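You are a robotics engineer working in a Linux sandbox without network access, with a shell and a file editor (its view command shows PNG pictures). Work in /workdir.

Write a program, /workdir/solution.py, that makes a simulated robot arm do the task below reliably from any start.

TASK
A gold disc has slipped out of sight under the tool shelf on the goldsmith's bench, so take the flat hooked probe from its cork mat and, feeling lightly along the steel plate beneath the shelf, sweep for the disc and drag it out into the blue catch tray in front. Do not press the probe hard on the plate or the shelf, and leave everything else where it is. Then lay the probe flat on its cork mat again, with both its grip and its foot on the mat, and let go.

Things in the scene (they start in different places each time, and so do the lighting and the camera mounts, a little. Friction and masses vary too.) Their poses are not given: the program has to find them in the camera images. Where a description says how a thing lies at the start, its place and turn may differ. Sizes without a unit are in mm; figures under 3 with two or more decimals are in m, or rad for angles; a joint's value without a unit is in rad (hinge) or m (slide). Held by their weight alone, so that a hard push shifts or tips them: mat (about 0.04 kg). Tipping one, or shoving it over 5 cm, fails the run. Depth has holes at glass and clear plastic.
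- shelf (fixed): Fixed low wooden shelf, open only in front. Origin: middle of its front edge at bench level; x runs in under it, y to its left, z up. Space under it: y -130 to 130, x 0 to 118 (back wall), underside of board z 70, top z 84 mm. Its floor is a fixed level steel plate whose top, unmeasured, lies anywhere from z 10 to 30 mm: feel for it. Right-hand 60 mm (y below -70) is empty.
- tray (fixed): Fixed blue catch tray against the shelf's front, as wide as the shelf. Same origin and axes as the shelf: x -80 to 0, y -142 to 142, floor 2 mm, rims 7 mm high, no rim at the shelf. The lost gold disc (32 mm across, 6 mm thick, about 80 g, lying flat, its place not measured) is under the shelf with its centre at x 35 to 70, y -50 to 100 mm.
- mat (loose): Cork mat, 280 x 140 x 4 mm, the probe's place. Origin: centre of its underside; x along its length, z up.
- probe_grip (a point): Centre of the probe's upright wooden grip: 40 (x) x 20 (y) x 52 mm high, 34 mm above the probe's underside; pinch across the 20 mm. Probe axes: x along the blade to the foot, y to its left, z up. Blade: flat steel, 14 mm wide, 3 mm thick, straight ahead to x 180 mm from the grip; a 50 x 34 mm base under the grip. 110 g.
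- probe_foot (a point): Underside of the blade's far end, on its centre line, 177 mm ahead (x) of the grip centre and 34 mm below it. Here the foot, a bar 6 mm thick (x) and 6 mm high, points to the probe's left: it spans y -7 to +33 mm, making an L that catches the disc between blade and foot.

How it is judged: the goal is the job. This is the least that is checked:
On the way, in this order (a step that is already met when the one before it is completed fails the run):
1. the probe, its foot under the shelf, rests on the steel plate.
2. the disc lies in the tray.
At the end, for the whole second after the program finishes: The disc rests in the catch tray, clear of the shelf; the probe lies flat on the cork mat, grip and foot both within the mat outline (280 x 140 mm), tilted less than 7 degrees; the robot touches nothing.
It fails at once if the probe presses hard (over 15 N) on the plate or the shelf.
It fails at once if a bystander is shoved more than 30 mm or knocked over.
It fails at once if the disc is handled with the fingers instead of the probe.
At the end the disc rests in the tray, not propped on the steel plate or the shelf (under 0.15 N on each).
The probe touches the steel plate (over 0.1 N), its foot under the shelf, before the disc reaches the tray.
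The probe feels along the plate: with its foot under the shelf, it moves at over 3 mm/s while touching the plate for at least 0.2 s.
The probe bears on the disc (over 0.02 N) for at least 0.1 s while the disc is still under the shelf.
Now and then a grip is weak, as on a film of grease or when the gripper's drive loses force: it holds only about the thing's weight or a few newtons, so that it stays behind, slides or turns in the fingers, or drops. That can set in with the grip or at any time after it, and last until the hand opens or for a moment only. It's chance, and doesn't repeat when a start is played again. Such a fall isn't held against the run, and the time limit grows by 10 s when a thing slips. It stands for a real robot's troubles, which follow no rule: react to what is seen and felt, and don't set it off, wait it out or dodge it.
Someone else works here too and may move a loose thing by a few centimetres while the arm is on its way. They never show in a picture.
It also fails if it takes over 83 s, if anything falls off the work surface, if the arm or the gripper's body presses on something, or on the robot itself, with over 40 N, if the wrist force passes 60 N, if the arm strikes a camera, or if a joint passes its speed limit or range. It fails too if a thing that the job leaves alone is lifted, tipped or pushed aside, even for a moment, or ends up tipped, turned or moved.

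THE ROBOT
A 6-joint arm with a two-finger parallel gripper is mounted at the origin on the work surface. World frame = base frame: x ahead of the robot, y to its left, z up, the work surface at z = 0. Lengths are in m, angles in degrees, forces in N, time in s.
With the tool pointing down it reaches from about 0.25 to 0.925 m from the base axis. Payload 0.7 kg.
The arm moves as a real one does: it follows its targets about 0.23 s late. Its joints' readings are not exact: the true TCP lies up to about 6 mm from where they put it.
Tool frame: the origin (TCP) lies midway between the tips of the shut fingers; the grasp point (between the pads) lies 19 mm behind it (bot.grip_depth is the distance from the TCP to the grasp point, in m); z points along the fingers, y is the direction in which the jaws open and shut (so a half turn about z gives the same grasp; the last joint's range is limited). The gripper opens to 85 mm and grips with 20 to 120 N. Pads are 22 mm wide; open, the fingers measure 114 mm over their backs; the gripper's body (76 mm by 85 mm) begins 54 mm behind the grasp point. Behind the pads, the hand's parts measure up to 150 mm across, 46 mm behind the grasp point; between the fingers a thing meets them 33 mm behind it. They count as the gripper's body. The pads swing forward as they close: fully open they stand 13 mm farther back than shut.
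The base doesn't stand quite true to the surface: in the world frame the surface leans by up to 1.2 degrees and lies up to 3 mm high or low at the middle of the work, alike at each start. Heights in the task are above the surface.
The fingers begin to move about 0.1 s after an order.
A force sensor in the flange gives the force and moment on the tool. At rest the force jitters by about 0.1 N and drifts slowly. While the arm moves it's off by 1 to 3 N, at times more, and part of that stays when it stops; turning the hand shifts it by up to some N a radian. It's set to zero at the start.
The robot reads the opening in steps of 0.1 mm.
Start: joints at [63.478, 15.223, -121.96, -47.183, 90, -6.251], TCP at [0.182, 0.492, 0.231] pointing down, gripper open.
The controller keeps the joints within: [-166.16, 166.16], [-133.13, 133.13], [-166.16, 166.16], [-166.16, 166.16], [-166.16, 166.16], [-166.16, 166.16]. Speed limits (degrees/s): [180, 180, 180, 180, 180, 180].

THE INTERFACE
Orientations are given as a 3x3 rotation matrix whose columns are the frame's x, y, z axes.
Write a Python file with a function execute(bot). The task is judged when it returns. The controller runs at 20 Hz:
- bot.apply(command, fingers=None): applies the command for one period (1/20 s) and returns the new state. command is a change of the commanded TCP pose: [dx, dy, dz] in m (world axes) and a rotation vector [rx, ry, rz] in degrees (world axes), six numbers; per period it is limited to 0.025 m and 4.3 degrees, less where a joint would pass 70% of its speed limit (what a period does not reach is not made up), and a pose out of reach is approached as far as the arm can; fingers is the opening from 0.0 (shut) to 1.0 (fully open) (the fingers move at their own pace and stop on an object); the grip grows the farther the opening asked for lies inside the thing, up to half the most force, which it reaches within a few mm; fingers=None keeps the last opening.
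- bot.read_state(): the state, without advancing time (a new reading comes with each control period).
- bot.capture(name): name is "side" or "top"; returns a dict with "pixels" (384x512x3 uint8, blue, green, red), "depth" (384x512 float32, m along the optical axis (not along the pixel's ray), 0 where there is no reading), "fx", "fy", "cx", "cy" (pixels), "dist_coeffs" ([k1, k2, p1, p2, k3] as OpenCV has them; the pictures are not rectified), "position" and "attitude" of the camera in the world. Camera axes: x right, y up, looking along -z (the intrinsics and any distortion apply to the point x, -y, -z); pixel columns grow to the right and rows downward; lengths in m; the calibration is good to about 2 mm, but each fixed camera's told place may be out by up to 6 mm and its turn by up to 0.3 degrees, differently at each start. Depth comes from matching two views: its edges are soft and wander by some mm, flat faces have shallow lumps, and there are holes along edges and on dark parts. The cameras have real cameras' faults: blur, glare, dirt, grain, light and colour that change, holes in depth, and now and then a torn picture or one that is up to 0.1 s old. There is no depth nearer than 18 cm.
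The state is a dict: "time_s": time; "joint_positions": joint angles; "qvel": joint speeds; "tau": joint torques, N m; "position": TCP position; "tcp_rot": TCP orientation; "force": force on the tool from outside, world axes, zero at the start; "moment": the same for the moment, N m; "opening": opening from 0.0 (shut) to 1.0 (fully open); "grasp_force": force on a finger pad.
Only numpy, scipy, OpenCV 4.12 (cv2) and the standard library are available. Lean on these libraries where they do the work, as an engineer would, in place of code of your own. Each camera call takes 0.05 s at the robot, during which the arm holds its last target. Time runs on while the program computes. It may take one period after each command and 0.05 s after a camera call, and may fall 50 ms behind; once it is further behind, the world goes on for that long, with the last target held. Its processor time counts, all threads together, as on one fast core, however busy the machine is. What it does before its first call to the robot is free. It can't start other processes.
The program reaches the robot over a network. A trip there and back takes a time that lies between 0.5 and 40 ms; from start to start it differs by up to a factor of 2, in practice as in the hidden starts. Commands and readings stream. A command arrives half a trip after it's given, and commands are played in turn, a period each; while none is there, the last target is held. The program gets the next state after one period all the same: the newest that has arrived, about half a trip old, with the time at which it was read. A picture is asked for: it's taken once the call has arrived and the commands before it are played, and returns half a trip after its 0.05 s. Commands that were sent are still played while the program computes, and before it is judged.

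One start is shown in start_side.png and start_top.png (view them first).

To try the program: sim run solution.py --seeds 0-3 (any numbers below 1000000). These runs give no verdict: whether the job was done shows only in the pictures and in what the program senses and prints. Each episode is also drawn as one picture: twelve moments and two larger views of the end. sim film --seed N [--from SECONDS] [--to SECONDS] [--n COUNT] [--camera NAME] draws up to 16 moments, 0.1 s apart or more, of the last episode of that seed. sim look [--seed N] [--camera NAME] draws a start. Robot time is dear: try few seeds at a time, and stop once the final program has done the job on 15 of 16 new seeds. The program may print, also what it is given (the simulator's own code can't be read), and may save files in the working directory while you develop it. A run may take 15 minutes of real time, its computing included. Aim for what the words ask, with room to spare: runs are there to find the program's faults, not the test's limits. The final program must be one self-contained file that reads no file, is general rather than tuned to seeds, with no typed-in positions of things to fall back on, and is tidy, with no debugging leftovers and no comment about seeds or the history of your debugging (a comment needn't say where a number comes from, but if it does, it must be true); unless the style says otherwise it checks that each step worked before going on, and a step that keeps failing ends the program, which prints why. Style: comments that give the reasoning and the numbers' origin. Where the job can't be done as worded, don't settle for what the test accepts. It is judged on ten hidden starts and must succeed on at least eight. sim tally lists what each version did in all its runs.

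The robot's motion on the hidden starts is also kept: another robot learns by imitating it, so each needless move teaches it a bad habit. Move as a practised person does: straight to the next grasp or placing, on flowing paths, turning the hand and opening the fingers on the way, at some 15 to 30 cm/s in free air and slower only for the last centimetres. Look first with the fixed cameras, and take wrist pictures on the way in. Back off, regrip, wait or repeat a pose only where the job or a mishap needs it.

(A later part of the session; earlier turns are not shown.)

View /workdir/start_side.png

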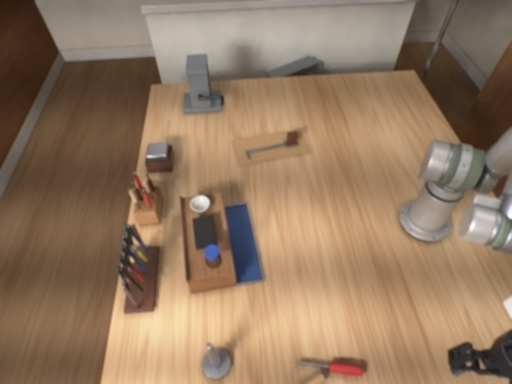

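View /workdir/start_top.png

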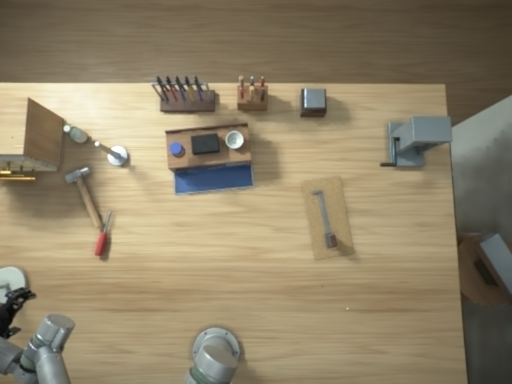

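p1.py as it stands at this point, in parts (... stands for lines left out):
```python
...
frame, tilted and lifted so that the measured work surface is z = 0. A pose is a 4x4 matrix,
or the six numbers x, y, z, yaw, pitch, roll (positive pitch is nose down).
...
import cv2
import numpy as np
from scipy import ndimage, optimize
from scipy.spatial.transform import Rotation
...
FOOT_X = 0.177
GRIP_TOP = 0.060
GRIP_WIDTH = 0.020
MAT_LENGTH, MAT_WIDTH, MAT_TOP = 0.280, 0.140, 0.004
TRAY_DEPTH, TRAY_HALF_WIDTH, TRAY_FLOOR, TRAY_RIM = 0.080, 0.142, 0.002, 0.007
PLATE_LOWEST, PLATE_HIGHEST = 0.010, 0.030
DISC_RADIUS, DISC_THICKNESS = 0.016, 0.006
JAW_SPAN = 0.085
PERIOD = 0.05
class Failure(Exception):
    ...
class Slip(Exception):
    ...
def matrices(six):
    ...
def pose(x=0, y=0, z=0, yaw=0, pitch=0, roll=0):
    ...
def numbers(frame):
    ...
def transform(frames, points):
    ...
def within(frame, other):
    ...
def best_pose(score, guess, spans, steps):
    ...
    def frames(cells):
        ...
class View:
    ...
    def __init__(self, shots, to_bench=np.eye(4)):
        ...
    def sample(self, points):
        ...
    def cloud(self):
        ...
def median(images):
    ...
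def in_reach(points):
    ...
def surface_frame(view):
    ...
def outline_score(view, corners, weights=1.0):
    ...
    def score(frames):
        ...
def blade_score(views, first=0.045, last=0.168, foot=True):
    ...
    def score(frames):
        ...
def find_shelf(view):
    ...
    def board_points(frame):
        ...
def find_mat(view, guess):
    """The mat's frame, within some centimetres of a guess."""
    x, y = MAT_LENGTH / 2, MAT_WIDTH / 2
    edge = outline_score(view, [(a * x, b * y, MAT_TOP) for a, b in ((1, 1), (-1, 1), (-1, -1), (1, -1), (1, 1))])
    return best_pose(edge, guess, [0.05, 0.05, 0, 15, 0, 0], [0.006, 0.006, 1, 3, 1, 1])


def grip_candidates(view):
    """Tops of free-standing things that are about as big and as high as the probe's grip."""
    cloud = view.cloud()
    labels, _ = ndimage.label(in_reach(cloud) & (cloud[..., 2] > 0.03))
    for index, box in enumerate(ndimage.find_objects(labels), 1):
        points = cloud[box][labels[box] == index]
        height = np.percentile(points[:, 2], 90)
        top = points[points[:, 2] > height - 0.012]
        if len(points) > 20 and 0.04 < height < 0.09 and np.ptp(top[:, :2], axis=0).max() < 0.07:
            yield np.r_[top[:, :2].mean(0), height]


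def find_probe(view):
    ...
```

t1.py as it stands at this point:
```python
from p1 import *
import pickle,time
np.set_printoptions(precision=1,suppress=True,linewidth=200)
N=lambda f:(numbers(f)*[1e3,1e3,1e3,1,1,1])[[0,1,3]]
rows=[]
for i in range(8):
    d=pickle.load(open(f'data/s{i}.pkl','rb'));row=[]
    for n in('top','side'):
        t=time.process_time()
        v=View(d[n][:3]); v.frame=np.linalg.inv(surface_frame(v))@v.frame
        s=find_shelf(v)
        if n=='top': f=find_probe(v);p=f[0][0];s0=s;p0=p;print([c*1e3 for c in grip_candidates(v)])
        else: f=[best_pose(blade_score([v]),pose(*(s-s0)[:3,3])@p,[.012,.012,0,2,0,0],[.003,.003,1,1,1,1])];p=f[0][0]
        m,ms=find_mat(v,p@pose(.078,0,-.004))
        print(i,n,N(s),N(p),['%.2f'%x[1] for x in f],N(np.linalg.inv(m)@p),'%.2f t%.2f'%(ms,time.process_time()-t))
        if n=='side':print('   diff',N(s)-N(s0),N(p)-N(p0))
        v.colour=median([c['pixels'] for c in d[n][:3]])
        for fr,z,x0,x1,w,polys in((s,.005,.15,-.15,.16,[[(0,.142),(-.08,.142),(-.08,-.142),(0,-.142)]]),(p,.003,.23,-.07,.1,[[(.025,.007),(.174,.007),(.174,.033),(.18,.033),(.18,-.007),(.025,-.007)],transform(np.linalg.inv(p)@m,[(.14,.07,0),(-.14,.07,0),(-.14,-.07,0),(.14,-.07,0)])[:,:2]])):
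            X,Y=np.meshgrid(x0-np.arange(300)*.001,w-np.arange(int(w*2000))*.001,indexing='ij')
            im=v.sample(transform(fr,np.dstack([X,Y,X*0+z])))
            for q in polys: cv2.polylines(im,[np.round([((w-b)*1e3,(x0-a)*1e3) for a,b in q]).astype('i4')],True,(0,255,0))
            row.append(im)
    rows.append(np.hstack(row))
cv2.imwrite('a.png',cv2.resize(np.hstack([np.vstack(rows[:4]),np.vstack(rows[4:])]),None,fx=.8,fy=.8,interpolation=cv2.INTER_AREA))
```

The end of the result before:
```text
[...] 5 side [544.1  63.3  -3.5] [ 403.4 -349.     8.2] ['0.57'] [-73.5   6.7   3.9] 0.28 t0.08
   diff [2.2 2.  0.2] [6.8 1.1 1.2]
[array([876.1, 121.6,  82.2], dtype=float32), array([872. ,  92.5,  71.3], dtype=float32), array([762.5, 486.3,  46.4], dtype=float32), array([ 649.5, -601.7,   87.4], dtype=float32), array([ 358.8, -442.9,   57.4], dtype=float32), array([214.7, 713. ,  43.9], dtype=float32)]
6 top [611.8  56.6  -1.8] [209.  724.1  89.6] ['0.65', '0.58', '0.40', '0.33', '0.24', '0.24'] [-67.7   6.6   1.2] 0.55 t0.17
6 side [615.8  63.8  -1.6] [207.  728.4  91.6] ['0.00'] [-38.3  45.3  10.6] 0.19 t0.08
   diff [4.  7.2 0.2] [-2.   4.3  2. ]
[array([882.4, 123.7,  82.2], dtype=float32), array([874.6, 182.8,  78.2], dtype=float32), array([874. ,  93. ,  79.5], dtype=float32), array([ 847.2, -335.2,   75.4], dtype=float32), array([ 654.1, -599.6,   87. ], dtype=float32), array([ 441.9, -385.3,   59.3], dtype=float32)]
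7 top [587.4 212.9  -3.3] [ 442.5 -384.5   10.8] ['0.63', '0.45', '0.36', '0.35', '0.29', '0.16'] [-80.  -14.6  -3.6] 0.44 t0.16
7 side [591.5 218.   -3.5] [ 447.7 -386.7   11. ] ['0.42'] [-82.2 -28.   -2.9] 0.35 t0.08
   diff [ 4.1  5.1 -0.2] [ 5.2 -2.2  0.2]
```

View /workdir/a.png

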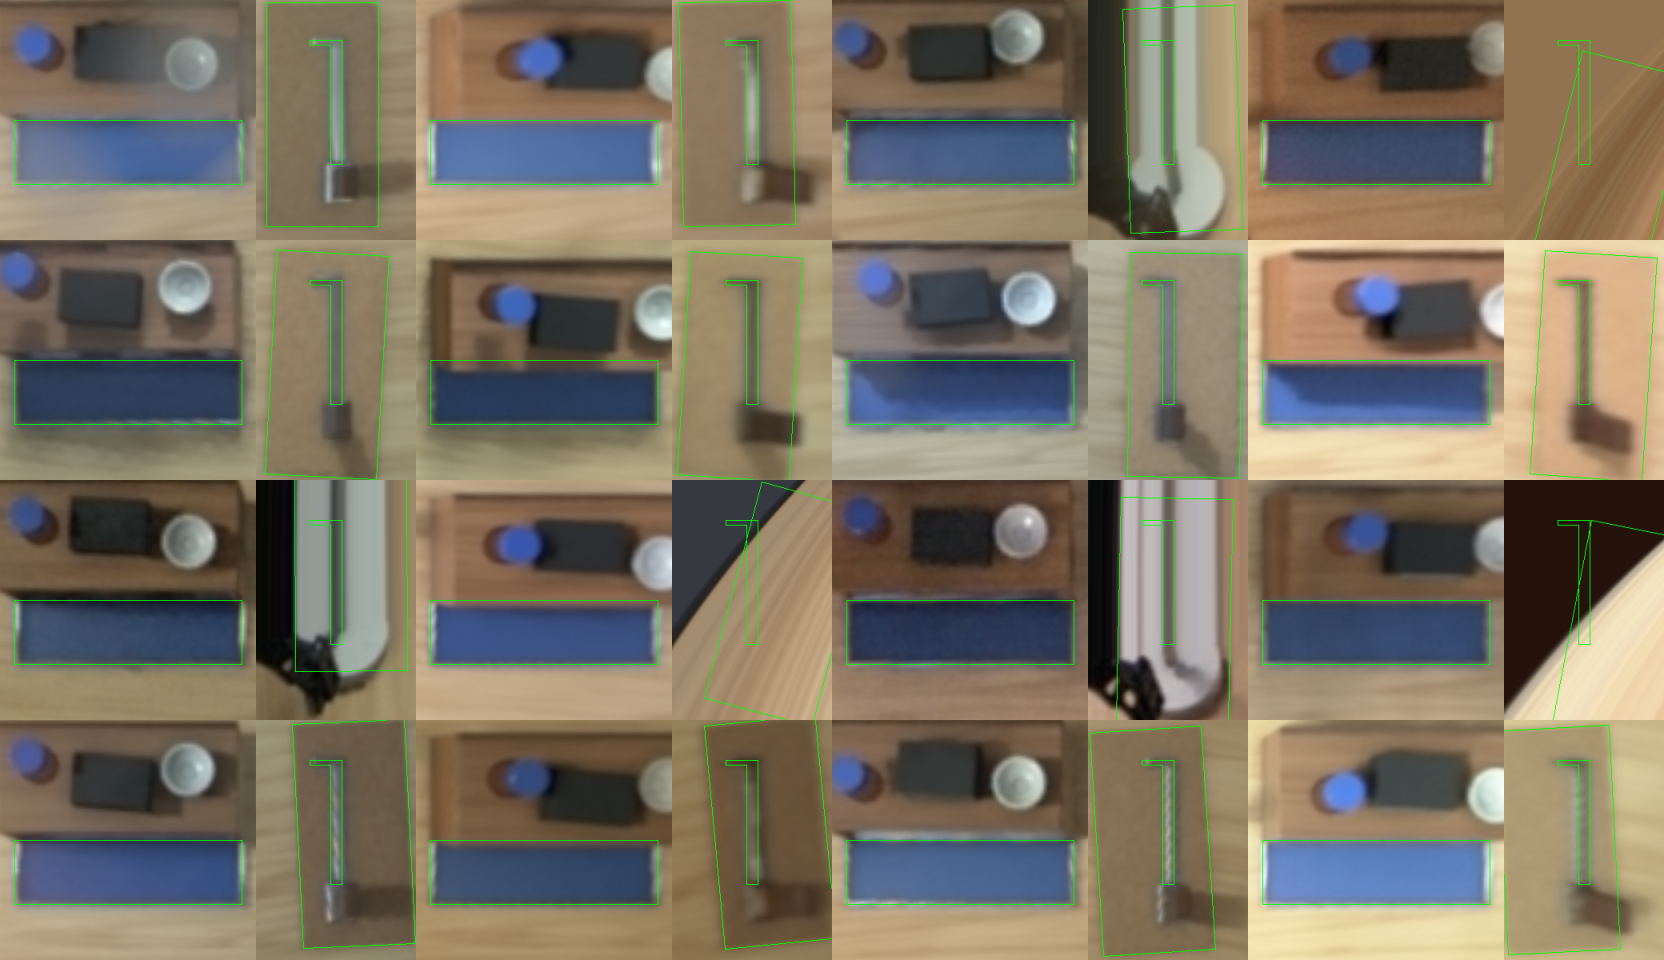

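```bash
cd /workdir; python3 - <<'E'
s=open('p1.py').read()
s=s[:s.index('def grip_candidates')]+'''def grip_candidates(cloud):
    """Tops of things that are about as big and as high as the probe's grip."""
    labels, _ = ndimage.label(in_reach(cloud) & (cloud[..., 2] > 0.035))
    for index, box in enumerate(ndimage.find_objects(labels), 1):
        points = cloud[box][labels[box] == index]
        if len(points) > 20 and np.ptp(points[:, :2], axis=0).max() < 0.075:
            height = np.percentile(points[:, 2], 90)
            if 0.045 < height < 0.095:
                yield np.r_[points[points[:, 2] > height - 0.012, :2].mean(0), height]


def find_probe(view):
    """The probe: a grip-like thing with a blade and foot leading from it across open bench."""
    cloud = view.cloud()
    raised = cloud[cloud[..., 2] > 0.02]
    score = blade_score([view])
    found = []
    for x, y, _ in grip_candidates(cloud):
        frame, _ = best_pose(score, pose(x, y, MAT_TOP), [0, 0, 0, 180, 0, 0], [1, 1, 1, 1, 1, 1])
        local = transform(np.linalg.inv(frame), raised)
        if np.sum((np.abs(local[:, 0] - 0.12) < 0.08) & (np.abs(local[:, 1]) < 0.05)) < 10:
            found.append(best_pose(score, frame, [0.009, 0.006, 0, 3, 0, 0], [0.003, 0.003, 1, 1, 1, 1]))
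    return sorted(found, key=lambda f: -f[1])
'''
open('p1.py','w').write(s)
E
OMP_NUM_THREADS=1 python3 - <<'E'
exec(open('t1.py').read().replace(";print([c*1e3 for c in grip_candidates(v)])",""))
E
cat > p2x.py <<'E'


class Arm:
    def __init__(self, bot, bench):
        self.bot, self.bench = bot, bench
        self.hand_to_tcp = pose(z=-bot.grip_depth, roll=180)
        self.state = bot.read_state()
        self.target = self.hand
    @property
    def hand(self):
        tcp = pose(*self.state["position"]); tcp[:3, :3] = self.state["tcp_rot"]
        return np.linalg.solve(self.bench, tcp) @ np.linalg.inv(self.hand_to_tcp)
    def step(self, target=None, fingers=None):
        target = self.target if target is None else target
        old, new = (self.bench @ f @ self.hand_to_tcp for f in (self.target, target))
        turn = Rotation.from_matrix(new[:3, :3] @ old[:3, :3].T).as_rotvec(degrees=True)
        self.state = self.bot.apply(np.r_[new[:3, 3] - old[:3, 3], turn], fingers)
        self.target = target
    def move(self,*legs,fingers=None):
        for f in path(self.target,*legs): self.step(f,fingers)
    def wait(self,t,fingers=None):
        for _ in range(round(t/PERIOD)): self.step(None,fingers)

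def path(start, *legs, blend=0.4):
    knots = np.array([numbers(start)] + [numbers(f) for f, _ in legs])
    d=np.diff(knots,axis=0)
    dur = np.maximum(np.linalg.norm(d[:,:3],axis=1)/[v for _,v in legs], np.abs(d[:,3:]).max(1)/60)
    times=np.r_[0,np.cumsum(dur+1e-6)]
    w=np.hanning(round(blend/PERIOD)+2)[1:-1]
    t=np.arange(-len(w)+2,np.ceil(times[-1]/PERIOD)+len(w))*PERIOD
    return matrices(np.array([np.convolve(np.interp(t,times,k),w/w.sum(),'valid') for k in knots.T]).T)

def execute(bot):
    import pickle
    log=[];pics={}
    vs={n:View([bot.capture(n) for _ in range(3)]) for n in('top','side')}
    sf={n:surface_frame(v) for n,v in vs.items()}
    for n,v in vs.items(): v.frame=np.linalg.solve(sf[n],v.frame)
    sh={n:find_shelf(v) for n,v in vs.items()}
    bench=matrices(np.mean([numbers(f) for f in sf.values()],0));shelf=matrices(np.mean([numbers(f) for f in sh.values()],0))
    tb={n:shelf@np.linalg.inv(sf[n]@sh[n]) for n in vs}
    p=find_probe(View(vs['top'].shots,tb['top']))[0][0]
    arm=Arm(bot,bench);st=arm.step;ph=['go']
    def step(*a):
        st(*a);log.append((ph[0],arm.state,arm.target,arm.hand))
    arm.step=step
    def snap(k): pics[k]=({n:[bot.capture(n) for _ in range(3)] for n in vs},arm.hand)
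    H=pose(z=.042)
    try:
        arm.move((pose(z=.07)@p@H,.28),fingers=.75);arm.wait(.2);snap('hover')
        ph[0]='down';arm.move((p@H,.1));arm.wait(.2);snap('down')
        ph[0]='close';arm.wait(1.2,0.)
        foot=lambda x,y,z,pitch=2:shelf@pose(x,y,z,pitch=pitch)@pose(x=-FOOT_X)@H
        ph[0]='lift';arm.move((pose(z=.03)@p@H,.1));arm.wait(.6);snap('lift')
        ph[0]='carry';arm.move((foot(-.04,-.2,.045),.2),(foot(-.035,-.112,.048),.2));arm.wait(.5);snap('entry')
        ph[0]='in';arm.move((foot(.06,-.105,.048),.1));arm.wait(.6)
        ph[0]='feel';ax=(bench@shelf)[:3,1];m0=np.mean([l[1]['moment']@ax for l in log[-6:]]);z=.048
        while z>0 and abs(arm.state['moment']@ax-m0)<.15: z-=.0005;arm.step(foot(.06,-.105,z))
        ph[0]='hold';arm.wait(1.)
        ph[0]='up'
        for i in range(30): z+=.0002;arm.step(foot(.06,-.105,z))
        arm.wait(.5);snap('in')
    finally:
        pickle.dump(dict(log=log,pics=pics,tb=tb,shelf=shelf,bench=bench,p=p),open('data/x.pkl','wb'))
E
cat p1.py p2x.py > x.py; sim run x.py --seeds 1
cat > lx.py <<'E'
from p1 import *
import pickle
np.set_printoptions(precision=2,suppress=True,linewidth=200)
d=pickle.load(open('data/x.pkl','rb'));R=(d['bench']@d['shelf'])[:3,:3]
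F=pose(z=-.042)@pose(x=FOOT_X)
for i,(ph,s,t,h) in enumerate(d['log']):
    if ph=='go' and i%6 or ph in('carry','down','in','up','lift') and i%2:continue
    print(ph,'%.2f'%s['time_s'],within(d['shelf'],t@F)[:3]*1e3,within(d['shelf'],h@F)[:3]*1e3,s['force']@R,s['moment']@R,'%.1f %.1f'%(s['opening']*85,s['grasp_force']))
E
python3 lx.py
```

```text
0 top [546.1  58.5  -6.6] [ 382.7 -378.8   -2.1] ['0.70'] [-86.5 -17.2   0.1] 0.43 t0.17
0 side [538.   57.1  -6.5] [ 376.1 -373.7   -3.7] ['0.51'] [-88.5 -16.6  -1.2] 0.35 t0.10
   diff [-8.  -1.4  0.1] [-6.6  5.  -1.6]
1 top [512.9 184.1   5.8] [ 387.6 -316.3   -3.7] ['0.61'] [-73.4 -15.8   3.1] 0.36 t0.13
1 side [517.7 175.1   6. ] [ 394.6 -324.5   -2.8] ['0.54'] [-71.1 -19.9   3.4] 0.32 t0.10
   diff [ 4.8 -9.   0.3] [ 7.  -8.1  0.8]
2 top [574.1 170.4   3.7] [ 478.8 -275.2   -0.1] ['0.65'] [-72.3   2.8  -2.3] 0.41 t0.13
2 side [577.1 172.4   3.9] [ 479.5 -264.8   -0.1] ['0.49'] [-75.5  -0.   -2.2] 0.34 t0.10
   diff [3.1 2.  0.1] [ 0.8 10.4  0. ]
3 top [541.1 114.7   1.3] [ 387.6 -379.5   -8.8] ['0.61'] [-87.1  26.4  -2.9] 0.51 t0.12
3 side [541.8 118.7   1.1] [ 388.6 -366.3  -11.3] ['0.43'] [-87.   30.9  -5.5] 0.43 t0.08
   diff [ 0.7  4.  -0.1] [ 1.  13.1 -2.5]
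4 top [626.5 161.1  -6.1] [ 457.2 -220.3   -0.1] ['0.60'] [-68.2  26.8  -3.2] 0.43 t0.12
4 side [628.1 162.   -5.6] [ 460.8 -228.3    0. ] ['0.48'] [-72.   13.4  -3.1] 0.38 t0.09
   diff [1.6 0.8 0.4] [ 3.7 -8.1  0.1]
5 top [542.   61.2  -3.7] [ 396.8 -350.2    7.1] ['0.57'] [-74.2  19.3   1.1] 0.33 t0.12
5 side [544.1  63.3  -3.5] [ 403.2 -347.6    7.6] ['0.57'] [-73.7   8.    3.2] 0.28 t0.08
   diff [2.2 2.  0.2] [6.4 2.6 0.5]
6 top [611.8  56.6  -1.8] [ 361.3 -442.    -1.6] ['0.58'] [-72.4 -20.9   0. ] 0.42 t0.11
6 side [615.8  63.8  -1.6] [ 361.6 -427.7   -4. ] ['0.35'] [-75.  -21.   -2.3] 0.33 t0.08
   diff [4.  7.2 0.2] [ 0.2 14.3 -2.4]
7 top [587.4 212.9  -3.3] [ 442.5 -384.5   10.8] ['0.63'] [-80.  -14.6  -3.6] 0.44 t0.12
7 side [591.5 218.   -3.5] [ 447.7 -386.7   11. ] ['0.42'] [-82.2 -28.   -2.9] 0.35 t0.09
   diff [ 4.1  5.1 -0.2] [ 5.2 -2.2  0.2]
seed 1: ran (20.87 s, 0.11 s of it while the program computed)
  peaks (forces smoothed over 0.04 s; joint_speed as a share of its limit): {'wrist_N': 7.75, 'joint_speed': 0.29}
seed 1 drawn, picture: /workdir/pics/film_9_1.png
1 run
go 0.47 [-220.15  500.41  223.91] [-220.29  500.81  223.99] [0.01 0.17 0.15] [ 0.    0.01 -0.  ] 85.0 0.0
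go 0.77 [-201.53  446.83  215.32] [-217.63  493.82  222.95] [ 0.21  1.87 -0.02] [ 0.07  0.01 -0.  ] 63.8 0.0
go 1.07 [-170.57  352.36  200.48] [-192.64  423.25  211.78] [-1.02  0.3   0.01] [0.   0.   0.01] 63.8 0.0
go 1.37 [-141.37  255.61  185.63] [-161.38  329.49  197.52] [-0.49  0.36  1.  ] [ 0.02 -0.01  0.02] 63.8 0.0
go 1.67 [-114.22  156.83  170.79] [-132.13  232.21  182.85] [-2.36  0.72 -0.17] [-0.    0.01  0.  ] 63.8 0.0
go 1.97 [-89.34  56.31 155.94] [-104.92  132.91  168.59] [-2.18  0.99  0.19] [0.01 0.02 0.02] 63.8 0.0
go 2.27 [-66.96 -45.67 141.1 ] [-79.46  31.99 156.83] [-2.29 -0.36  0.6 ] [0.   0.03 0.01] 63.8 0.0
go 2.57 [ -47.22 -148.76  126.26] [-57.66 -70.6  141.79] [-3.16  0.09 -0.56] [ 0.02  0.03 -0.01] 63.8 0.0
go 2.87 [ -30.25 -252.63  111.41] [ -42.39 -172.62  124.53] [-3.94  0.79  0.12] [ 0.    0.02 -0.01] 63.8 0.0
go 3.17 [ -16.13 -356.9    96.57] [ -25.03 -277.25  111.33] [-4.91  0.41  0.33] [ 0.02  0.03 -0.01] 63.8 0.0
go 3.47 [  -4.9  -461.06   81.75] [ -11.76 -381.53   96.47] [-5.09  0.81  0.24] [ 0.01  0.02 -0.01] 63.8 0.0
go 3.77 [  -0.18 -515.16   74.04] [  -2.19 -478.24   82.77] [-5.46  1.02 -0.5 ] [-0.02  0.02 -0.02] 63.8 0.0
down 4.38 [  -0.16 -515.44   73.87] [   0.1  -514.64   75.03] [-5.97  1.43  0.05] [ 0.02  0.04 -0.02] 63.8 0.0
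down 4.47 [  -0.16 -515.44   71.86] [   0.08 -514.89   74.87] [-6.12  1.16  0.03] [ 0.03  0.02 -0.02] 63.8 0.0
down 4.58 [  -0.16 -515.44   65.78] [  -0.15 -514.74   73.78] [-5.46  1.1   0.54] [ 0.01  0.03 -0.02] 63.8 0.0
down 4.67 [  -0.16 -515.44   56.5 ] [   0.06 -515.1    71.37] [-5.98  0.77  0.5 ] [ 0.03  0.02 -0.02] 63.8 0.0
down 4.78 [  -0.16 -515.44   46.5 ] [   1.03 -516.39   67.01] [-5.76  1.11  1.14] [ 0.01  0.03 -0.03] 63.8 0.0
down 4.88 [  -0.16 -515.44   36.5 ] [   1.83 -517.48   59.65] [-5.39  0.69  1.05] [ 0.02  0.01 -0.04] 63.8 0.0
down 4.97 [  -0.16 -515.44   26.5 ] [   1.27 -516.83   49.6 ] [-5.98  0.55  0.71] [ 0.03  0.05 -0.03] 63.8 0.0
down 5.08 [  -0.16 -515.44   16.63] [   0.8  -516.28   39.28] [-6.22  1.06  0.28] [ 0.03  0.02 -0.04] 63.8 0.0
down 5.17 [  -0.16 -515.44    8.64] [   0.76 -516.24   29.33] [-6.02  0.63  0.52] [ 0.02  0.01 -0.03] 63.8 0.0
down 5.28 [  -0.16 -515.44    4.72] [   0.46 -515.91   19.67] [-5.4   0.66  0.1 ] [ 0.03  0.03 -0.02] 63.8 0.0
down 5.38 [  -0.16 -515.44    4.  ] [   0.09 -515.47   11.86] [-6.01  0.72 -0.32] [ 0.01  0.02 -0.04] 63.8 0.0
down 5.47 [  -0.16 -515.44    4.  ] [  -0.06 -515.27    7.41] [-6.04  0.79  0.06] [ 0.02  0.01 -0.02] 63.8 0.0
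down 5.58 [  -0.16 -515.44    4.  ] [   0.   -515.35    5.81] [-5.76  0.79  0.35] [ 0.02  0.03 -0.04] 63.8 0.0
close 5.98 [  -0.16 -515.44    4.  ] [   0.16 -515.39    5.06] [-6.39  0.82  0.56] [ 0.04  0.04 -0.03] 63.8 0.0
close 6.03 [  -0.16 -515.44    4.  ] [   0.15 -515.37    5.  ] [-6.31  0.69  0.66] [ 0.02  0.03 -0.04] 63.8 0.0
close 6.08 [  -0.16 -515.44    4.  ] [   0.14 -515.37    4.96] [-6.06  0.72  0.59] [ 0.02  0.02 -0.05] 58.0 0.0
close 6.13 [  -0.16 -515.44    4.  ] [   0.13 -515.36    4.93] [-6.    0.97  0.49] [ 0.03  0.02 -0.04] 50.7 0.0
close 6.18 [  -0.16 -515.44    4.  ] [   0.12 -515.35    4.9 ] [-6.21  0.8   0.51] [ 0.03  0.02 -0.05] 43.2 0.0
close 6.23 [  -0.16 -515.44    4.  ] [   0.12 -515.34    4.88] [-6.12  0.96  0.28] [ 0.01  0.03 -0.03] 35.7 0.0
close 6.28 [  -0.16 -515.44    4.  ] [   0.11 -515.33    4.86] [-6.3   0.96  0.24] [ 0.02  0.02 -0.04] 28.1 0.0
close 6.33 [  -0.16 -515.44    4.  ] [   0.14 -515.3     4.9 ] [-6.64  0.52  0.94] [-0.07  0.08 -0.05] 20.7 0.2
close 6.38 [  -0.16 -515.44    4.  ] [   0.26 -515.41    5.24] [-7.07  1.23  1.31] [ 0.11  0.17 -0.02] 19.1 58.6
close 6.43 [  -0.16 -515.44    4.  ] [   0.27 -515.41    5.24] [-6.57  1.37  2.56] [ 0.13  0.15 -0.02] 19.1 58.8
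close 6.48 [  -0.16 -515.44    4.  ] [   0.26 -515.4     5.22] [-6.69  1.13  2.41] [ 0.1   0.17 -0.03] 19.1 58.8
close 6.53 [  -0.16 -515.44    4.  ] [   0.27 -515.4     5.23] [-6.88  1.17  2.34] [ 0.1   0.16 -0.03] 19.1 58.8
close 6.58 [  -0.16 -515.44    4.  ] [   0.26 -515.4     5.22] [-6.83  0.99  2.45] [ 0.12  0.14 -0.01] 19.1 58.8
close 6.63 [  -0.16 -515.44    4.  ] [   0.26 -515.4     5.23] [-6.73  1.18  2.37] [ 0.11  0.15 -0.01] 19.1 58.8
close 6.68 [  -0.16 -515.44    4.  ] [   0.27 -515.41    5.24] [-6.81  1.06  2.27] [ 0.1   0.14 -0.01] 19.1 58.8
close 6.73 [  -0.16 -515.44    4.  ] [   0.27 -515.41    5.23] [-6.93  1.09  2.49] [ 0.12  0.15 -0.01] 19.1 58.8
close 6.78 [  -0.16 -515.44    4.  ] [   0.26 -515.4     5.23] [-6.76  0.99  2.42] [ 0.12  0.14 -0.02] 19.1 58.8
close 6.83 [  -0.16 -515.44    4.  ] [   0.27 -515.41    5.23] [-6.79  0.99  2.42] [ 0.11  0.16 -0.03] 19.1 58.8
close 6.88 [  -0.16 -515.44    4.  ] [   0.26 -515.41    5.22] [-6.78  1.28  2.47] [ 0.12  0.13 -0.02] 19.1 58.8
close 6.93 [  -0.16 -515.44    4.  ] [   0.26 -515.4     5.22] [-6.85  1.21  2.33] [ 0.11  0.15 -0.04] 19.1 58.8
close 6.98 [  -0.16 -515.44    4.  ] [   0.27 -515.4     5.22] [-6.82  1.06  2.27] [ 0.11  0.15 -0.03] 19.1 58.8
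close 7.03 [  -0.16 -515.44    4.  ] [   0.27 -515.41    5.23] [-6.62  1.1   2.35] [ 0.11  0.16 -0.02] 19.1 58.8
close 7.08 [  -0.16 -515.44    4.  ] [   0.28 -515.4     5.23] [-6.78  1.05  2.73] [ 0.1   0.14 -0.03] 19.1 58.8
close 7.13 [  -0.16 -515.44    4.  ] [   0.26 -515.4     5.22] [-6.78  1.11  2.58] [ 0.12  0.15 -0.03] 19.1 58.8
lift 7.18 [  -0.16 -515.44    4.13] [   0.25 -515.4     5.2 ] [-6.69  0.6   3.03] [ 0.04  0.1  -0.04] 19.1 58.9
lift 7.28 [  -0.16 -515.44    6.14] [   0.25 -515.39    5.19] [-6.08  0.29  3.99] [-0.05  0.05 -0.05] 19.1 59.0
lift 7.38 [  -0.16 -515.44   12.22] [   0.23 -515.36    5.12] [-5.15 -1.35  8.17] [-0.37 -0.18 -0.06] 19.1 59.6
lift 7.48 [  -0.16 -515.44   21.37] [  -0.64 -514.19    4.43] [-5.68  0.49  0.33] [-0.13 -0.28 -0.09] 19.1 58.7
lift 7.58 [  -0.16 -515.44   29.36] [  -1.7  -512.86    7.76] [-6.08  0.92 -1.77] [ 0.05  0.11 -0.03] 19.1 58.5
lift 7.68 [  -0.16 -515.44   33.28] [  -1.05 -513.79   17.21] [-5.77  0.11 -0.86] [ 0.03  0.08 -0.03] 19.1 58.5
lift 7.78 [  -0.16 -515.44   34.  ] [  -0.4  -514.68   26.17] [-5.99  0.26 -0.55] [ 0.04  0.08 -0.03] 19.1 58.5
lift 7.88 [  -0.16 -515.44   34.  ] [  -0.16 -515.03   31.46] [-5.72  0.73 -1.12] [ 0.04  0.09 -0.03] 19.1 58.5
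lift 7.98 [  -0.16 -515.44   34.  ] [  -0.21 -515.     33.43] [-5.62  0.4  -0.85] [ 0.04  0.1  -0.03] 19.1 58.5
lift 8.08 [  -0.16 -515.44   34.  ] [  -0.32 -514.86   33.89] [-5.62  0.61 -0.89] [ 0.04  0.08 -0.03] 19.1 58.5
lift 8.18 [  -0.16 -515.44   34.  ] [  -0.37 -514.81   34.04] [-5.33  0.69 -1.02] [ 0.04  0.09 -0.03] 19.1 58.5
lift 8.28 [  -0.16 -515.44   34.  ] [  -0.37 -514.8    34.17] [-5.7   0.82 -1.06] [ 0.03  0.1  -0.04] 19.1 58.5
lift 8.38 [  -0.16 -515.44   34.  ] [  -0.35 -514.84   34.3 ] [-5.68  0.74 -0.9 ] [ 0.03  0.09 -0.03] 19.1 58.5
carry 8.79 [  -0.19 -515.15   34.01] [  -0.31 -514.88   34.51] [-5.75  0.95 -0.96] [ 0.05  0.09 -0.02] 19.1 58.5
carry 8.89 [  -0.71 -510.75   34.16] [  -0.35 -514.93   34.51] [-5.71  0.59 -0.88] [ 0.04  0.09 -0.03] 19.1 58.5
carry 8.99 [  -2.28 -497.46   34.63] [  -0.4  -515.09   34.75] [-5.28  0.5  -0.87] [-0.01  0.04 -0.03] 19.1 58.5
carry 9.09 [  -4.7  -477.16   35.33] [  -2.08 -511.15   34.84] [-5.8  -0.54 -1.33] [-0.04  0.1  -0.04] 19.1 58.5
carry 9.19 [  -7.33 -455.28   36.09] [  -3.49 -498.48   35.24] [-5.5  -0.02 -0.32] [-0.01  0.07 -0.04] 19.1 58.5
carry 9.29 [  -9.99 -433.4    36.86] [  -5.12 -480.3    35.68] [-5.28  1.29 -0.82] [ 0.01  0.09 -0.03] 19.1 58.5
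carry 9.39 [ -12.67 -411.53   37.62] [  -7.18 -460.08   36.35] [-6.05  0.38 -1.6 ] [ 0.03  0.07 -0.03] 19.1 58.5
carry 9.49 [ -15.38 -389.65   38.38] [  -9.53 -438.86   37.07] [-5.68  0.87 -1.61] [ 0.03  0.07 -0.03] 19.1 58.5
carry 9.59 [ -18.12 -367.77   39.14] [ -12.02 -417.22   37.82] [-5.55  0.75 -0.52] [ 0.03  0.08 -0.01] 19.1 58.5
carry 9.69 [ -20.89 -345.89   39.91] [ -14.6  -395.45   38.59] [-4.71  0.54 -0.52] [ 0.04  0.07 -0.02] 19.1 58.5
carry 9.79 [ -23.68 -324.01   40.67] [ -17.09 -373.75   39.88] [-5.57 -0.42 -0.38] [ 0.03  0.09 -0.03] 19.1 58.5
carry 9.89 [ -26.49 -302.14   41.43] [ -19.24 -352.33   42.27] [-5.3   0.07 -1.09] [ 0.03  0.09 -0.04] 19.1 58.5
carry 9.99 [ -29.34 -280.26   42.2 ] [ -21.33 -330.89   44.7 ] [-5.4   0.36 -1.42] [ 0.03  0.06 -0.02] 19.1 58.5
carry 10.09 [ -32.21 -258.38   42.96] [ -23.95 -309.02   45.7 ] [-4.69  0.24 -1.09] [ 0.02  0.07 -0.03] 19.1 58.5
carry 10.19 [ -35.1  -236.52   43.72] [ -26.67 -287.09   46.41] [-4.91  0.87 -0.18] [ 0.01  0.07 -0.03] 19.1 58.5
carry 10.29 [ -37.64 -214.82   44.48] [ -29.42 -265.15   47.12] [-4.08 -0.5  -0.78] [ 0.02  0.08 -0.02] 19.1 58.5
carry 10.39 [ -38.84 -193.77   45.21] [ -32.11 -243.28   47.8 ] [-5.01 -0.11 -1.  ] [ 0.02  0.09 -0.04] 19.1 58.5
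carry 10.49 [ -38.45 -173.47   45.9 ] [ -34.34 -221.69   48.41] [-4.67 -0.23 -1.05] [ 0.03  0.08 -0.02] 19.1 58.5
carry 10.59 [ -37.36 -153.49   46.59] [ -35.56 -200.71   48.97] [-4.55 -0.22 -1.14] [ 0.03  0.07 -0.03] 19.1 58.5
carry 10.69 [ -36.26 -134.2    47.24] [ -35.66 -180.39   49.56] [-5.34 -0.5  -1.07] [ 0.03  0.08 -0.03] 19.1 58.5
carry 10.79 [ -35.43 -119.56   47.74] [ -35.12 -160.54   50.06] [-5.24  0.6  -0.74] [-0.    0.07 -0.05] 19.1 58.5
carry 10.89 [ -35.06 -113.03   47.96] [ -34.16 -141.92   50.38] [-5.05  0.72 -1.02] [ 0.06  0.05 -0.02] 19.1 58.5
carry 10.99 [ -35. -112.   48.] [ -34.8  -127.32   49.61] [-4.57  0.41 -0.85] [ 0.08  0.08 -0.  ] 19.1 58.5
carry 11.09 [ -35. -112.   48.] [ -35.68 -118.69   49.24] [-5.44  0.24 -0.85] [ 0.05  0.06 -0.03] 19.1 58.5
carry 11.19 [ -35. -112.   48.] [ -36.38 -114.79   48.78] [-5.04  0.31 -0.52] [ 0.03  0.06 -0.02] 19.1 58.5
carry 11.29 [ -35. -112.   48.] [ -36.64 -113.28   48.44] [-4.96 -0.38 -0.98] [ 0.02  0.06 -0.04] 19.1 58.5
carry 11.39 [ -35. -112.   48.] [ -35.91 -112.72   48.54] [-4.58 -0.13 -0.98] [ 0.03  0.06 -0.01] 19.1 58.5
carry 11.49 [ -35. -112.   48.] [ -35.45 -112.4    48.6 ] [-4.83 -0.26 -0.97] [ 0.01  0.05 -0.03] 19.1 58.5
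in 11.90 [ -34.28 -111.95   48.  ] [ -34.87 -111.81   48.73] [-5.05 -0.12 -0.97] [ 0.01  0.06 -0.04] 19.1 58.5
in 12.00 [ -30.37 -111.66   48.  ] [ -34.73 -111.76   48.61] [-4.94 -0.64 -1.21] [ 0.02  0.08 -0.02] 19.1 58.5
in 12.10 [ -22.4  -111.07   48.  ] [ -33.53 -111.64   48.19] [-5.16  0.02 -1.22] [ 0.02  0.1  -0.02] 19.1 58.5
in 12.20 [ -12.56 -110.35   48.  ] [ -29.59 -111.35   47.87] [-5.56  0.57 -0.87] [ 0.01  0.09 -0.03] 19.1 58.5
in 12.30 [  -2.59 -109.61   48.  ] [ -22.67 -110.86   47.95] [-5.21  0.3  -0.27] [ 0.01  0.08 -0.03] 19.1 58.5
in 12.40 [   7.39 -108.88   48.  ] [ -13.94 -110.23   48.18] [-5.24 -0.12 -0.46] [ 0.02  0.06 -0.  ] 19.1 58.5
in 12.50 [  17.36 -108.14   48.  ] [  -4.41 -109.53   48.39] [-5.69  0.55 -0.19] [ 0.01  0.07 -0.02] 19.1 58.5
in 12.60 [  27.33 -107.41   48.  ] [   5.38 -108.81   48.51] [-5.47  0.61 -0.49] [ 0.01  0.05 -0.02] 19.1 58.5
in 12.70 [  37.3  -106.67   48.  ] [  15.28 -108.07   48.59] [-5.64  0.29 -0.1 ] [ 0.02  0.06 -0.02] 19.1 58.5
in 12.80 [  47.15 -105.95   48.  ] [  25.22 -107.34   48.63] [-5.19  0.22 -0.95] [ 0.01  0.08 -0.02] 19.1 58.5
in 12.90 [  55.19 -105.35   48.  ] [  35.14 -106.6    48.68] [-4.18  0.53 -0.98] [ 0.03  0.07 -0.03] 19.1 58.5
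in 13.00 [  59.21 -105.06   48.  ] [  44.59 -105.89   48.82] [-5.21 -0.6  -0.4 ] [ 0.02  0.04 -0.03] 19.1 58.5
in 13.10 [  59.99 -105.     48.  ] [  52.19 -105.33   48.99] [-5.18  0.66 -0.87] [ 0.01  0.04 -0.03] 19.1 58.5
in 13.20 [  60. -105.   48.] [  56.69 -104.98   48.95] [-5.47  0.23 -0.5 ] [ 0.01  0.05 -0.02] 19.1 58.5
in 13.30 [  60. -105.   48.] [  58.64 -104.83   48.76] [-5.04  0.76 -0.6 ] [ 0.01  0.06 -0.01] 19.1 58.5
in 13.40 [  60. -105.   48.] [  59.45 -104.79   48.64] [-5.11  0.18 -0.6 ] [ 0.01  0.05 -0.03] 19.1 58.5
in 13.50 [  60. -105.   48.] [  59.81 -104.78   48.63] [-5.21  0.42 -0.52] [ 0.01  0.06 -0.01] 19.1 58.5
in 13.60 [  60. -105.   48.] [  59.99 -104.77   48.65] [-5.01  0.38 -0.59] [ 0.    0.05 -0.03] 19.1 58.5
in 13.70 [  60. -105.   48.] [  60.08 -104.77   48.68] [-5.15  0.43 -0.85] [ 0.    0.06 -0.  ] 19.1 58.5
feel 13.80 [  60.  -105.    47.5] [  60.14 -104.76   48.71] [-5.02  0.52 -0.72] [ 0.01  0.06 -0.02] 19.1 58.5
feel 13.85 [  60. -105.   47.] [  60.15 -104.76   48.71] [-5.07  0.52 -0.9 ] [ 0.03  0.07 -0.01] 19.1 58.5
feel 13.90 [  60.  -105.    46.5] [  60.16 -104.75   48.72] [-5.05  0.61 -0.8 ] [ 0.02  0.06 -0.02] 19.1 58.5
feel 13.95 [  60. -105.   46.] [  60.15 -104.75   48.71] [-5.1   0.43 -0.75] [ 0.02  0.06 -0.02] 19.1 58.5
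feel 14.00 [  60.  -105.    45.5] [  60.15 -104.76   48.71] [-4.94  0.52 -0.77] [ 0.01  0.05 -0.01] 19.1 58.5
feel 14.05 [  60. -105.   45.] [  60.24 -104.76   48.83] [-5.11  0.48 -0.98] [ 0.03  0.09 -0.  ] 19.1 58.5
feel 14.10 [  60.  -105.    44.5] [  60.82 -104.82   49.51] [-5.3   0.64 -0.58] [ 0.02  0.06 -0.02] 19.1 58.5
feel 14.15 [  60. -105.   44.] [  61.2  -104.84   49.57] [-4.89  0.4  -0.64] [ 0.02  0.06 -0.03] 19.1 58.5
feel 14.20 [  60.  -105.    43.5] [  61.29 -104.84   48.96] [-4.81  0.53 -0.56] [ 0.    0.06 -0.01] 19.1 58.5
feel 14.25 [  60. -105.   43.] [  61.28 -104.83   48.1 ] [-5.07  0.32 -0.29] [ 0.03  0.07 -0.03] 19.1 58.5
feel 14.30 [  60.  -105.    42.5] [  61.26 -104.81   47.21] [-5.24  0.33 -0.81] [ 0.01  0.06 -0.01] 19.1 58.5
feel 14.35 [  60. -105.   42.] [  61.25 -104.8    46.37] [-5.27  0.18 -0.59] [ 0.02  0.07 -0.03] 19.1 58.5
feel 14.40 [  60.  -105.    41.5] [  61.27 -104.8    45.61] [-5.42  0.4  -0.64] [ 0.03  0.08 -0.03] 19.1 58.5
feel 14.45 [  60. -105.   41.] [  61.32 -104.79   44.94] [-5.74  0.57 -0.88] [-0.01  0.06 -0.  ] 19.1 58.5
feel 14.50 [  60.  -105.    40.5] [  61.38 -104.78   44.33] [-5.45  0.73 -1.15] [ 0.03  0.07 -0.  ] 19.1 58.5
feel 14.55 [  60. -105.   40.] [  61.46 -104.78   43.77] [-5.27  0.54 -0.89] [ 0.03  0.07 -0.03] 19.1 58.5
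feel 14.60 [  60.  -105.    39.5] [  61.55 -104.78   43.26] [-4.87  0.6  -0.9 ] [ 0.    0.05 -0.03] 19.1 58.5
feel 14.65 [  60. -105.   39.] [  61.64 -104.78   42.77] [-5.06  0.28 -0.58] [ 0.02  0.05 -0.01] 19.1 58.5
feel 14.70 [  60.  -105.    38.5] [  61.73 -104.79   42.28] [-4.71  0.48 -0.64] [ 0.01  0.07 -0.01] 19.1 58.5
feel 14.75 [  60. -105.   38.] [  61.83 -104.78   41.82] [-4.84  0.19 -0.73] [-0.    0.07 -0.02] 19.1 58.5
feel 14.80 [  60.  -105.    37.5] [  61.85 -104.77   41.33] [-4.92  0.38 -0.64] [ 0.01  0.07 -0.03] 19.1 58.5
feel 14.85 [  60. -105.   37.] [  61.48 -104.74   40.64] [-5.07  0.64 -0.34] [ 0.02  0.05 -0.03] 19.1 58.5
feel 14.90 [  60.  -105.    36.5] [  61.12 -104.7    39.92] [-5.07  0.65 -0.73] [ 0.01  0.06 -0.02] 19.1 58.5
feel 14.95 [  60. -105.   36.] [  60.88 -104.67   39.3 ] [-5.22  0.43 -0.64] [ 0.02  0.07 -0.02] 19.1 58.5
feel 15.00 [  60.  -105.    35.5] [  60.72 -104.65   38.71] [-4.88  0.02 -0.54] [ 0.03  0.06 -0.03] 19.1 58.5
feel 15.05 [  60. -105.   35.] [  60.6  -104.64   38.15] [-5.26  0.5  -0.66] [ 0.02  0.06 -0.03] 19.1 58.5
feel 15.10 [  60.  -105.    34.5] [  60.51 -104.62   37.61] [-5.16 -0.37 -0.4 ] [ 0.01  0.05 -0.02] 19.1 58.5
feel 15.15 [  60. -105.   34.] [  60.44 -104.61   37.08] [-5.28 -0.21 -0.62] [-0.    0.06 -0.03] 19.1 58.5
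feel 15.20 [  60.  -105.    33.5] [  60.38 -104.6    36.54] [-4.94 -0.07 -0.81] [ 0.01  0.05 -0.02] 19.1 58.5
feel 15.25 [  60. -105.   33.] [  60.34 -104.58   36.03] [-4.95  0.32 -1.04] [ 0.02  0.06 -0.01] 19.1 58.5
feel 15.30 [  60.  -105.    32.5] [  60.3  -104.57   35.51] [-5.29  0.46 -1.02] [ 0.01  0.06 -0.02] 19.1 58.5
feel 15.35 [  60. -105.   32.] [  60.28 -104.56   35.  ] [-4.78  0.11 -0.63] [ 0.03  0.06 -0.02] 19.1 58.5
feel 15.40 [  60.  -105.    31.5] [  60.26 -104.56   34.48] [-4.71  0.27 -0.68] [ 0.01  0.07 -0.02] 19.1 58.5
feel 15.45 [  60. -105.   31.] [  60.25 -104.55   33.98] [-4.88 -0.05 -0.59] [ 0.02  0.05 -0.01] 19.1 58.5
feel 15.50 [  60.  -105.    30.5] [  60.24 -104.54   33.48] [-4.73 -0.02 -0.79] [ 0.01  0.07 -0.03] 19.1 58.5
feel 15.55 [  60. -105.   30.] [  60.23 -104.54   32.97] [-5.02  0.17 -0.8 ] [ 0.01  0.06 -0.02] 19.1 58.5
feel 15.60 [  60.  -105.    29.5] [  60.22 -104.53   32.47] [-5.16 -0.04 -0.87] [ 0.    0.07 -0.03] 19.1 58.5
feel 15.65 [  60. -105.   29.] [  60.21 -104.52   31.96] [-5.17  0.11 -0.98] [ 0.02  0.06 -0.03] 19.1 58.5
feel 15.70 [  60.  -105.    28.5] [  60.2  -104.51   31.46] [-5.27 -0.12 -0.95] [ 0.02  0.05 -0.03] 19.1 58.5
feel 15.75 [  60. -105.   28.] [  60.21 -104.5    30.97] [-5.38  0.58 -0.92] [ 0.01  0.06 -0.01] 19.1 58.5
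feel 15.80 [  60.  -105.    27.5] [  60.21 -104.44   30.46] [-5.09  0.36 -1.02] [ 0.02  0.06 -0.  ] 19.1 58.5
feel 15.85 [  60. -105.   27.] [  60.21 -104.42   29.96] [-5.25  0.45 -0.61] [ 0.03  0.06 -0.02] 19.1 58.5
feel 15.90 [  60.  -105.    26.5] [  60.19 -104.41   29.45] [-5.3   0.39 -0.98] [-0.01  0.07 -0.03] 19.1 58.5
feel 15.95 [  60. -105.   26.] [  60.2  -104.41   28.96] [-5.37  0.22 -0.7 ] [-0.    0.07 -0.02] 19.1 58.5
feel 16.00 [  60.  -105.    25.5] [  60.19 -104.34   28.45] [-5.4   0.03 -0.67] [-0.    0.05 -0.03] 19.1 58.5
feel 16.05 [  60. -105.   25.] [  60.2  -104.34   27.96] [-5.46  0.28 -0.56] [ 0.01  0.05 -0.03] 19.1 58.5
feel 16.10 [  60.  -105.    24.5] [  60.2  -104.33   27.46] [-5.32 -0.04 -0.37] [ 0.01  0.05 -0.01] 19.1 58.5
feel 16.15 [  60. -105.   24.] [  60.21 -104.33   26.97] [-5.19  0.09 -0.34] [ 0.01  0.01 -0.01] 19.1 58.5
feel 16.20 [  60.  -105.    23.5] [  60.36 -104.34   26.67] [-5.79  0.23  0.43] [ 0.02 -0.08 -0.03] 19.1 58.6
feel 16.25 [  60. -105.   23.] [  60.54 -104.34   26.4 ] [-5.64  0.26  0.95] [-0.   -0.14 -0.03] 19.1 58.6
hold 16.30 [  60. -105.   23.] [  60.7  -104.36   26.1 ] [-5.67  0.57  1.6 ] [ 0.   -0.24 -0.03] 19.1 58.7
hold 16.35 [  60. -105.   23.] [  60.83 -104.36   25.78] [-5.87  0.12  2.23] [-0.01 -0.33 -0.01] 19.1 58.8
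hold 16.40 [  60. -105.   23.] [  60.92 -104.32   25.48] [-5.84 -0.02  2.86] [-0.   -0.41 -0.03] 19.1 58.9
hold 16.45 [  60. -105.   23.] [  60.97 -104.32   25.24] [-5.83  0.13  3.45] [-0.01 -0.49 -0.04] 19.1 58.9
hold 16.50 [  60. -105.   23.] [  61.   -104.32   25.07] [-6.08  0.1   3.82] [-0.01 -0.53 -0.02] 19.1 59.0
hold 16.55 [  60. -105.   23.] [  60.99 -104.31   24.95] [-6.38  0.4   4.13] [ 0.01 -0.58 -0.02] 19.1 59.0
hold 16.60 [  60. -105.   23.] [  60.97 -104.31   24.83] [-6.29  0.22  4.39] [-0.01 -0.59 -0.03] 19.1 59.1
hold 16.65 [  60. -105.   23.] [  60.94 -104.31   24.75] [-6.17  0.28  4.7 ] [-0.   -0.63 -0.04] 19.1 59.1
hold 16.70 [  60. -105.   23.] [  60.93 -104.31   24.68] [-6.4   0.25  4.81] [-0.03 -0.69 -0.03] 19.1 59.1
hold 16.75 [  60. -105.   23.] [  60.91 -104.32   24.62] [-6.15  0.28  5.13] [-0.02 -0.74 -0.03] 19.1 59.1
hold 16.80 [  60. -105.   23.] [  60.9  -104.3    24.59] [-5.86  0.13  4.88] [-0.03 -0.8  -0.04] 19.1 59.1
hold 16.85 [  60. -105.   23.] [  60.88 -104.3    24.53] [-5.73  0.22  5.01] [-0.04 -0.83 -0.04] 19.1 59.2
hold 16.90 [  60. -105.   23.] [  60.86 -104.3    24.5 ] [-5.33  0.18  4.98] [-0.02 -0.88 -0.04] 19.1 59.2
hold 16.95 [  60. -105.   23.] [  60.85 -104.3    24.47] [-5.59  0.01  5.06] [-0.03 -0.91 -0.03] 19.1 59.2
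hold 17.00 [  60. -105.   23.] [  60.86 -104.3    24.45] [-5.25  0.23  5.25] [-0.03 -0.93 -0.04] 19.1 59.2
hold 17.05 [  60. -105.   23.] [  60.86 -104.3    24.43] [-5.16  0.1   5.22] [-0.02 -0.97 -0.05] 19.1 59.2
hold 17.10 [  60. -105.   23.] [  60.86 -104.29   24.42] [-5.09  0.26  5.16] [-0.03 -0.99 -0.05] 19.1 59.2
hold 17.15 [  60. -105.   23.] [  60.83 -104.29   24.39] [-4.86  0.16  5.11] [-0.03 -1.01 -0.04] 19.1 59.2
hold 17.20 [  60. -105.   23.] [  60.84 -104.3    24.38] [-4.86  0.05  5.13] [-0.03 -1.03 -0.03] 19.1 59.2
hold 17.25 [  60. -105.   23.] [  60.78 -104.29   24.35] [-4.16  0.13  5.02] [-0.03 -1.15 -0.03] 19.1 59.2
up 17.30 [  60.  -105.    23.2] [  60.64 -104.28   24.28] [-4.44  0.28  5.14] [-0.02 -1.17 -0.03] 19.1 59.2
up 17.40 [  60.  -105.    23.6] [  60.58 -104.27   24.26] [-4.05  0.09  5.29] [-0.02 -1.21 -0.05] 19.1 59.2
up 17.50 [  60. -105.   24.] [  60.58 -104.27   24.25] [-3.99  0.14  5.05] [-0.02 -1.2  -0.05] 19.1 59.2
up 17.60 [  60.  -105.    24.4] [  60.37 -104.24   23.99] [-4.23  0.62  4.82] [ 0.06 -0.97 -0.01] 19.1 59.1
up 17.70 [  60.  -105.    24.8] [  59.54 -104.38   22.96] [-4.    0.86  4.57] [ 0.07 -1.11  0.05] 19.1 59.2
up 17.80 [  60.  -105.    25.2] [  59.3  -104.53   22.76] [-4.21  0.97  5.07] [ 0.07 -1.21  0.06] 19.1 59.2
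up 17.90 [  60.  -105.    25.6] [  59.18 -104.63   23.3 ] [-3.94  0.83  3.87] [ 0.04 -0.96  0.  ] 19.1 59.1
up 18.00 [  60. -105.   26.] [  59.11 -104.65   23.97] [-4.45  0.68  2.71] [ 0.03 -0.68 -0.  ] 19.1 58.9
up 18.10 [  60.  -105.    26.4] [  59.06 -104.67   24.56] [-4.38  0.46  1.28] [ 0.02 -0.41 -0.02] 19.1 58.8
up 18.20 [  60.  -105.    26.8] [  59.03 -104.67   25.07] [-4.63  0.19  0.43] [ 0.01 -0.2  -0.02] 19.1 58.7
up 18.30 [  60.  -105.    27.2] [  59.01 -104.68   25.56] [-4.77  0.16 -0.71] [ 0.    0.01 -0.01] 19.1 58.5
up 18.40 [  60.  -105.    27.6] [  59.12 -104.7    26.2 ] [-4.78  0.05 -0.98] [-0.    0.07 -0.01] 19.1 58.5
up 18.50 [  60. -105.   28.] [  59.32 -104.72   26.97] [-5.36  0.19 -0.8 ] [ 0.02  0.09 -0.01] 19.1 58.5
up 18.60 [  60.  -105.    28.4] [  59.42 -104.74   27.62] [-5.3   0.29 -1.13] [ 0.02  0.07 -0.03] 19.1 58.5
up 18.70 [  60.  -105.    28.8] [  59.48 -104.76   28.16] [-4.85  0.27 -1.03] [ 0.02  0.06 -0.03] 19.1 58.5
up 18.80 [  60. -105.   29.] [  59.49 -104.76   28.62] [-4.84  0.01 -1.36] [ 0.01  0.06 -0.03] 19.1 58.5
up 18.90 [  60. -105.   29.] [  59.5  -104.77   29.04] [-4.87 -0.13 -0.97] [ 0.01  0.05 -0.03] 19.1 58.5
up 19.00 [  60. -105.   29.] [  59.51 -104.77   29.28] [-4.86 -0.11 -1.19] [ 0.02  0.05 -0.02] 19.1 58.5
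up 19.10 [  60. -105.   29.] [  59.49 -104.78   29.33] [-4.85  0.03 -1.19] [ 0.02  0.07 -0.02] 19.1 58.5
up 19.20 [  60. -105.   29.] [  59.49 -104.77   29.35] [-4.94 -0.19 -1.08] [ 0.01  0.05 -0.03] 19.1 58.5
```

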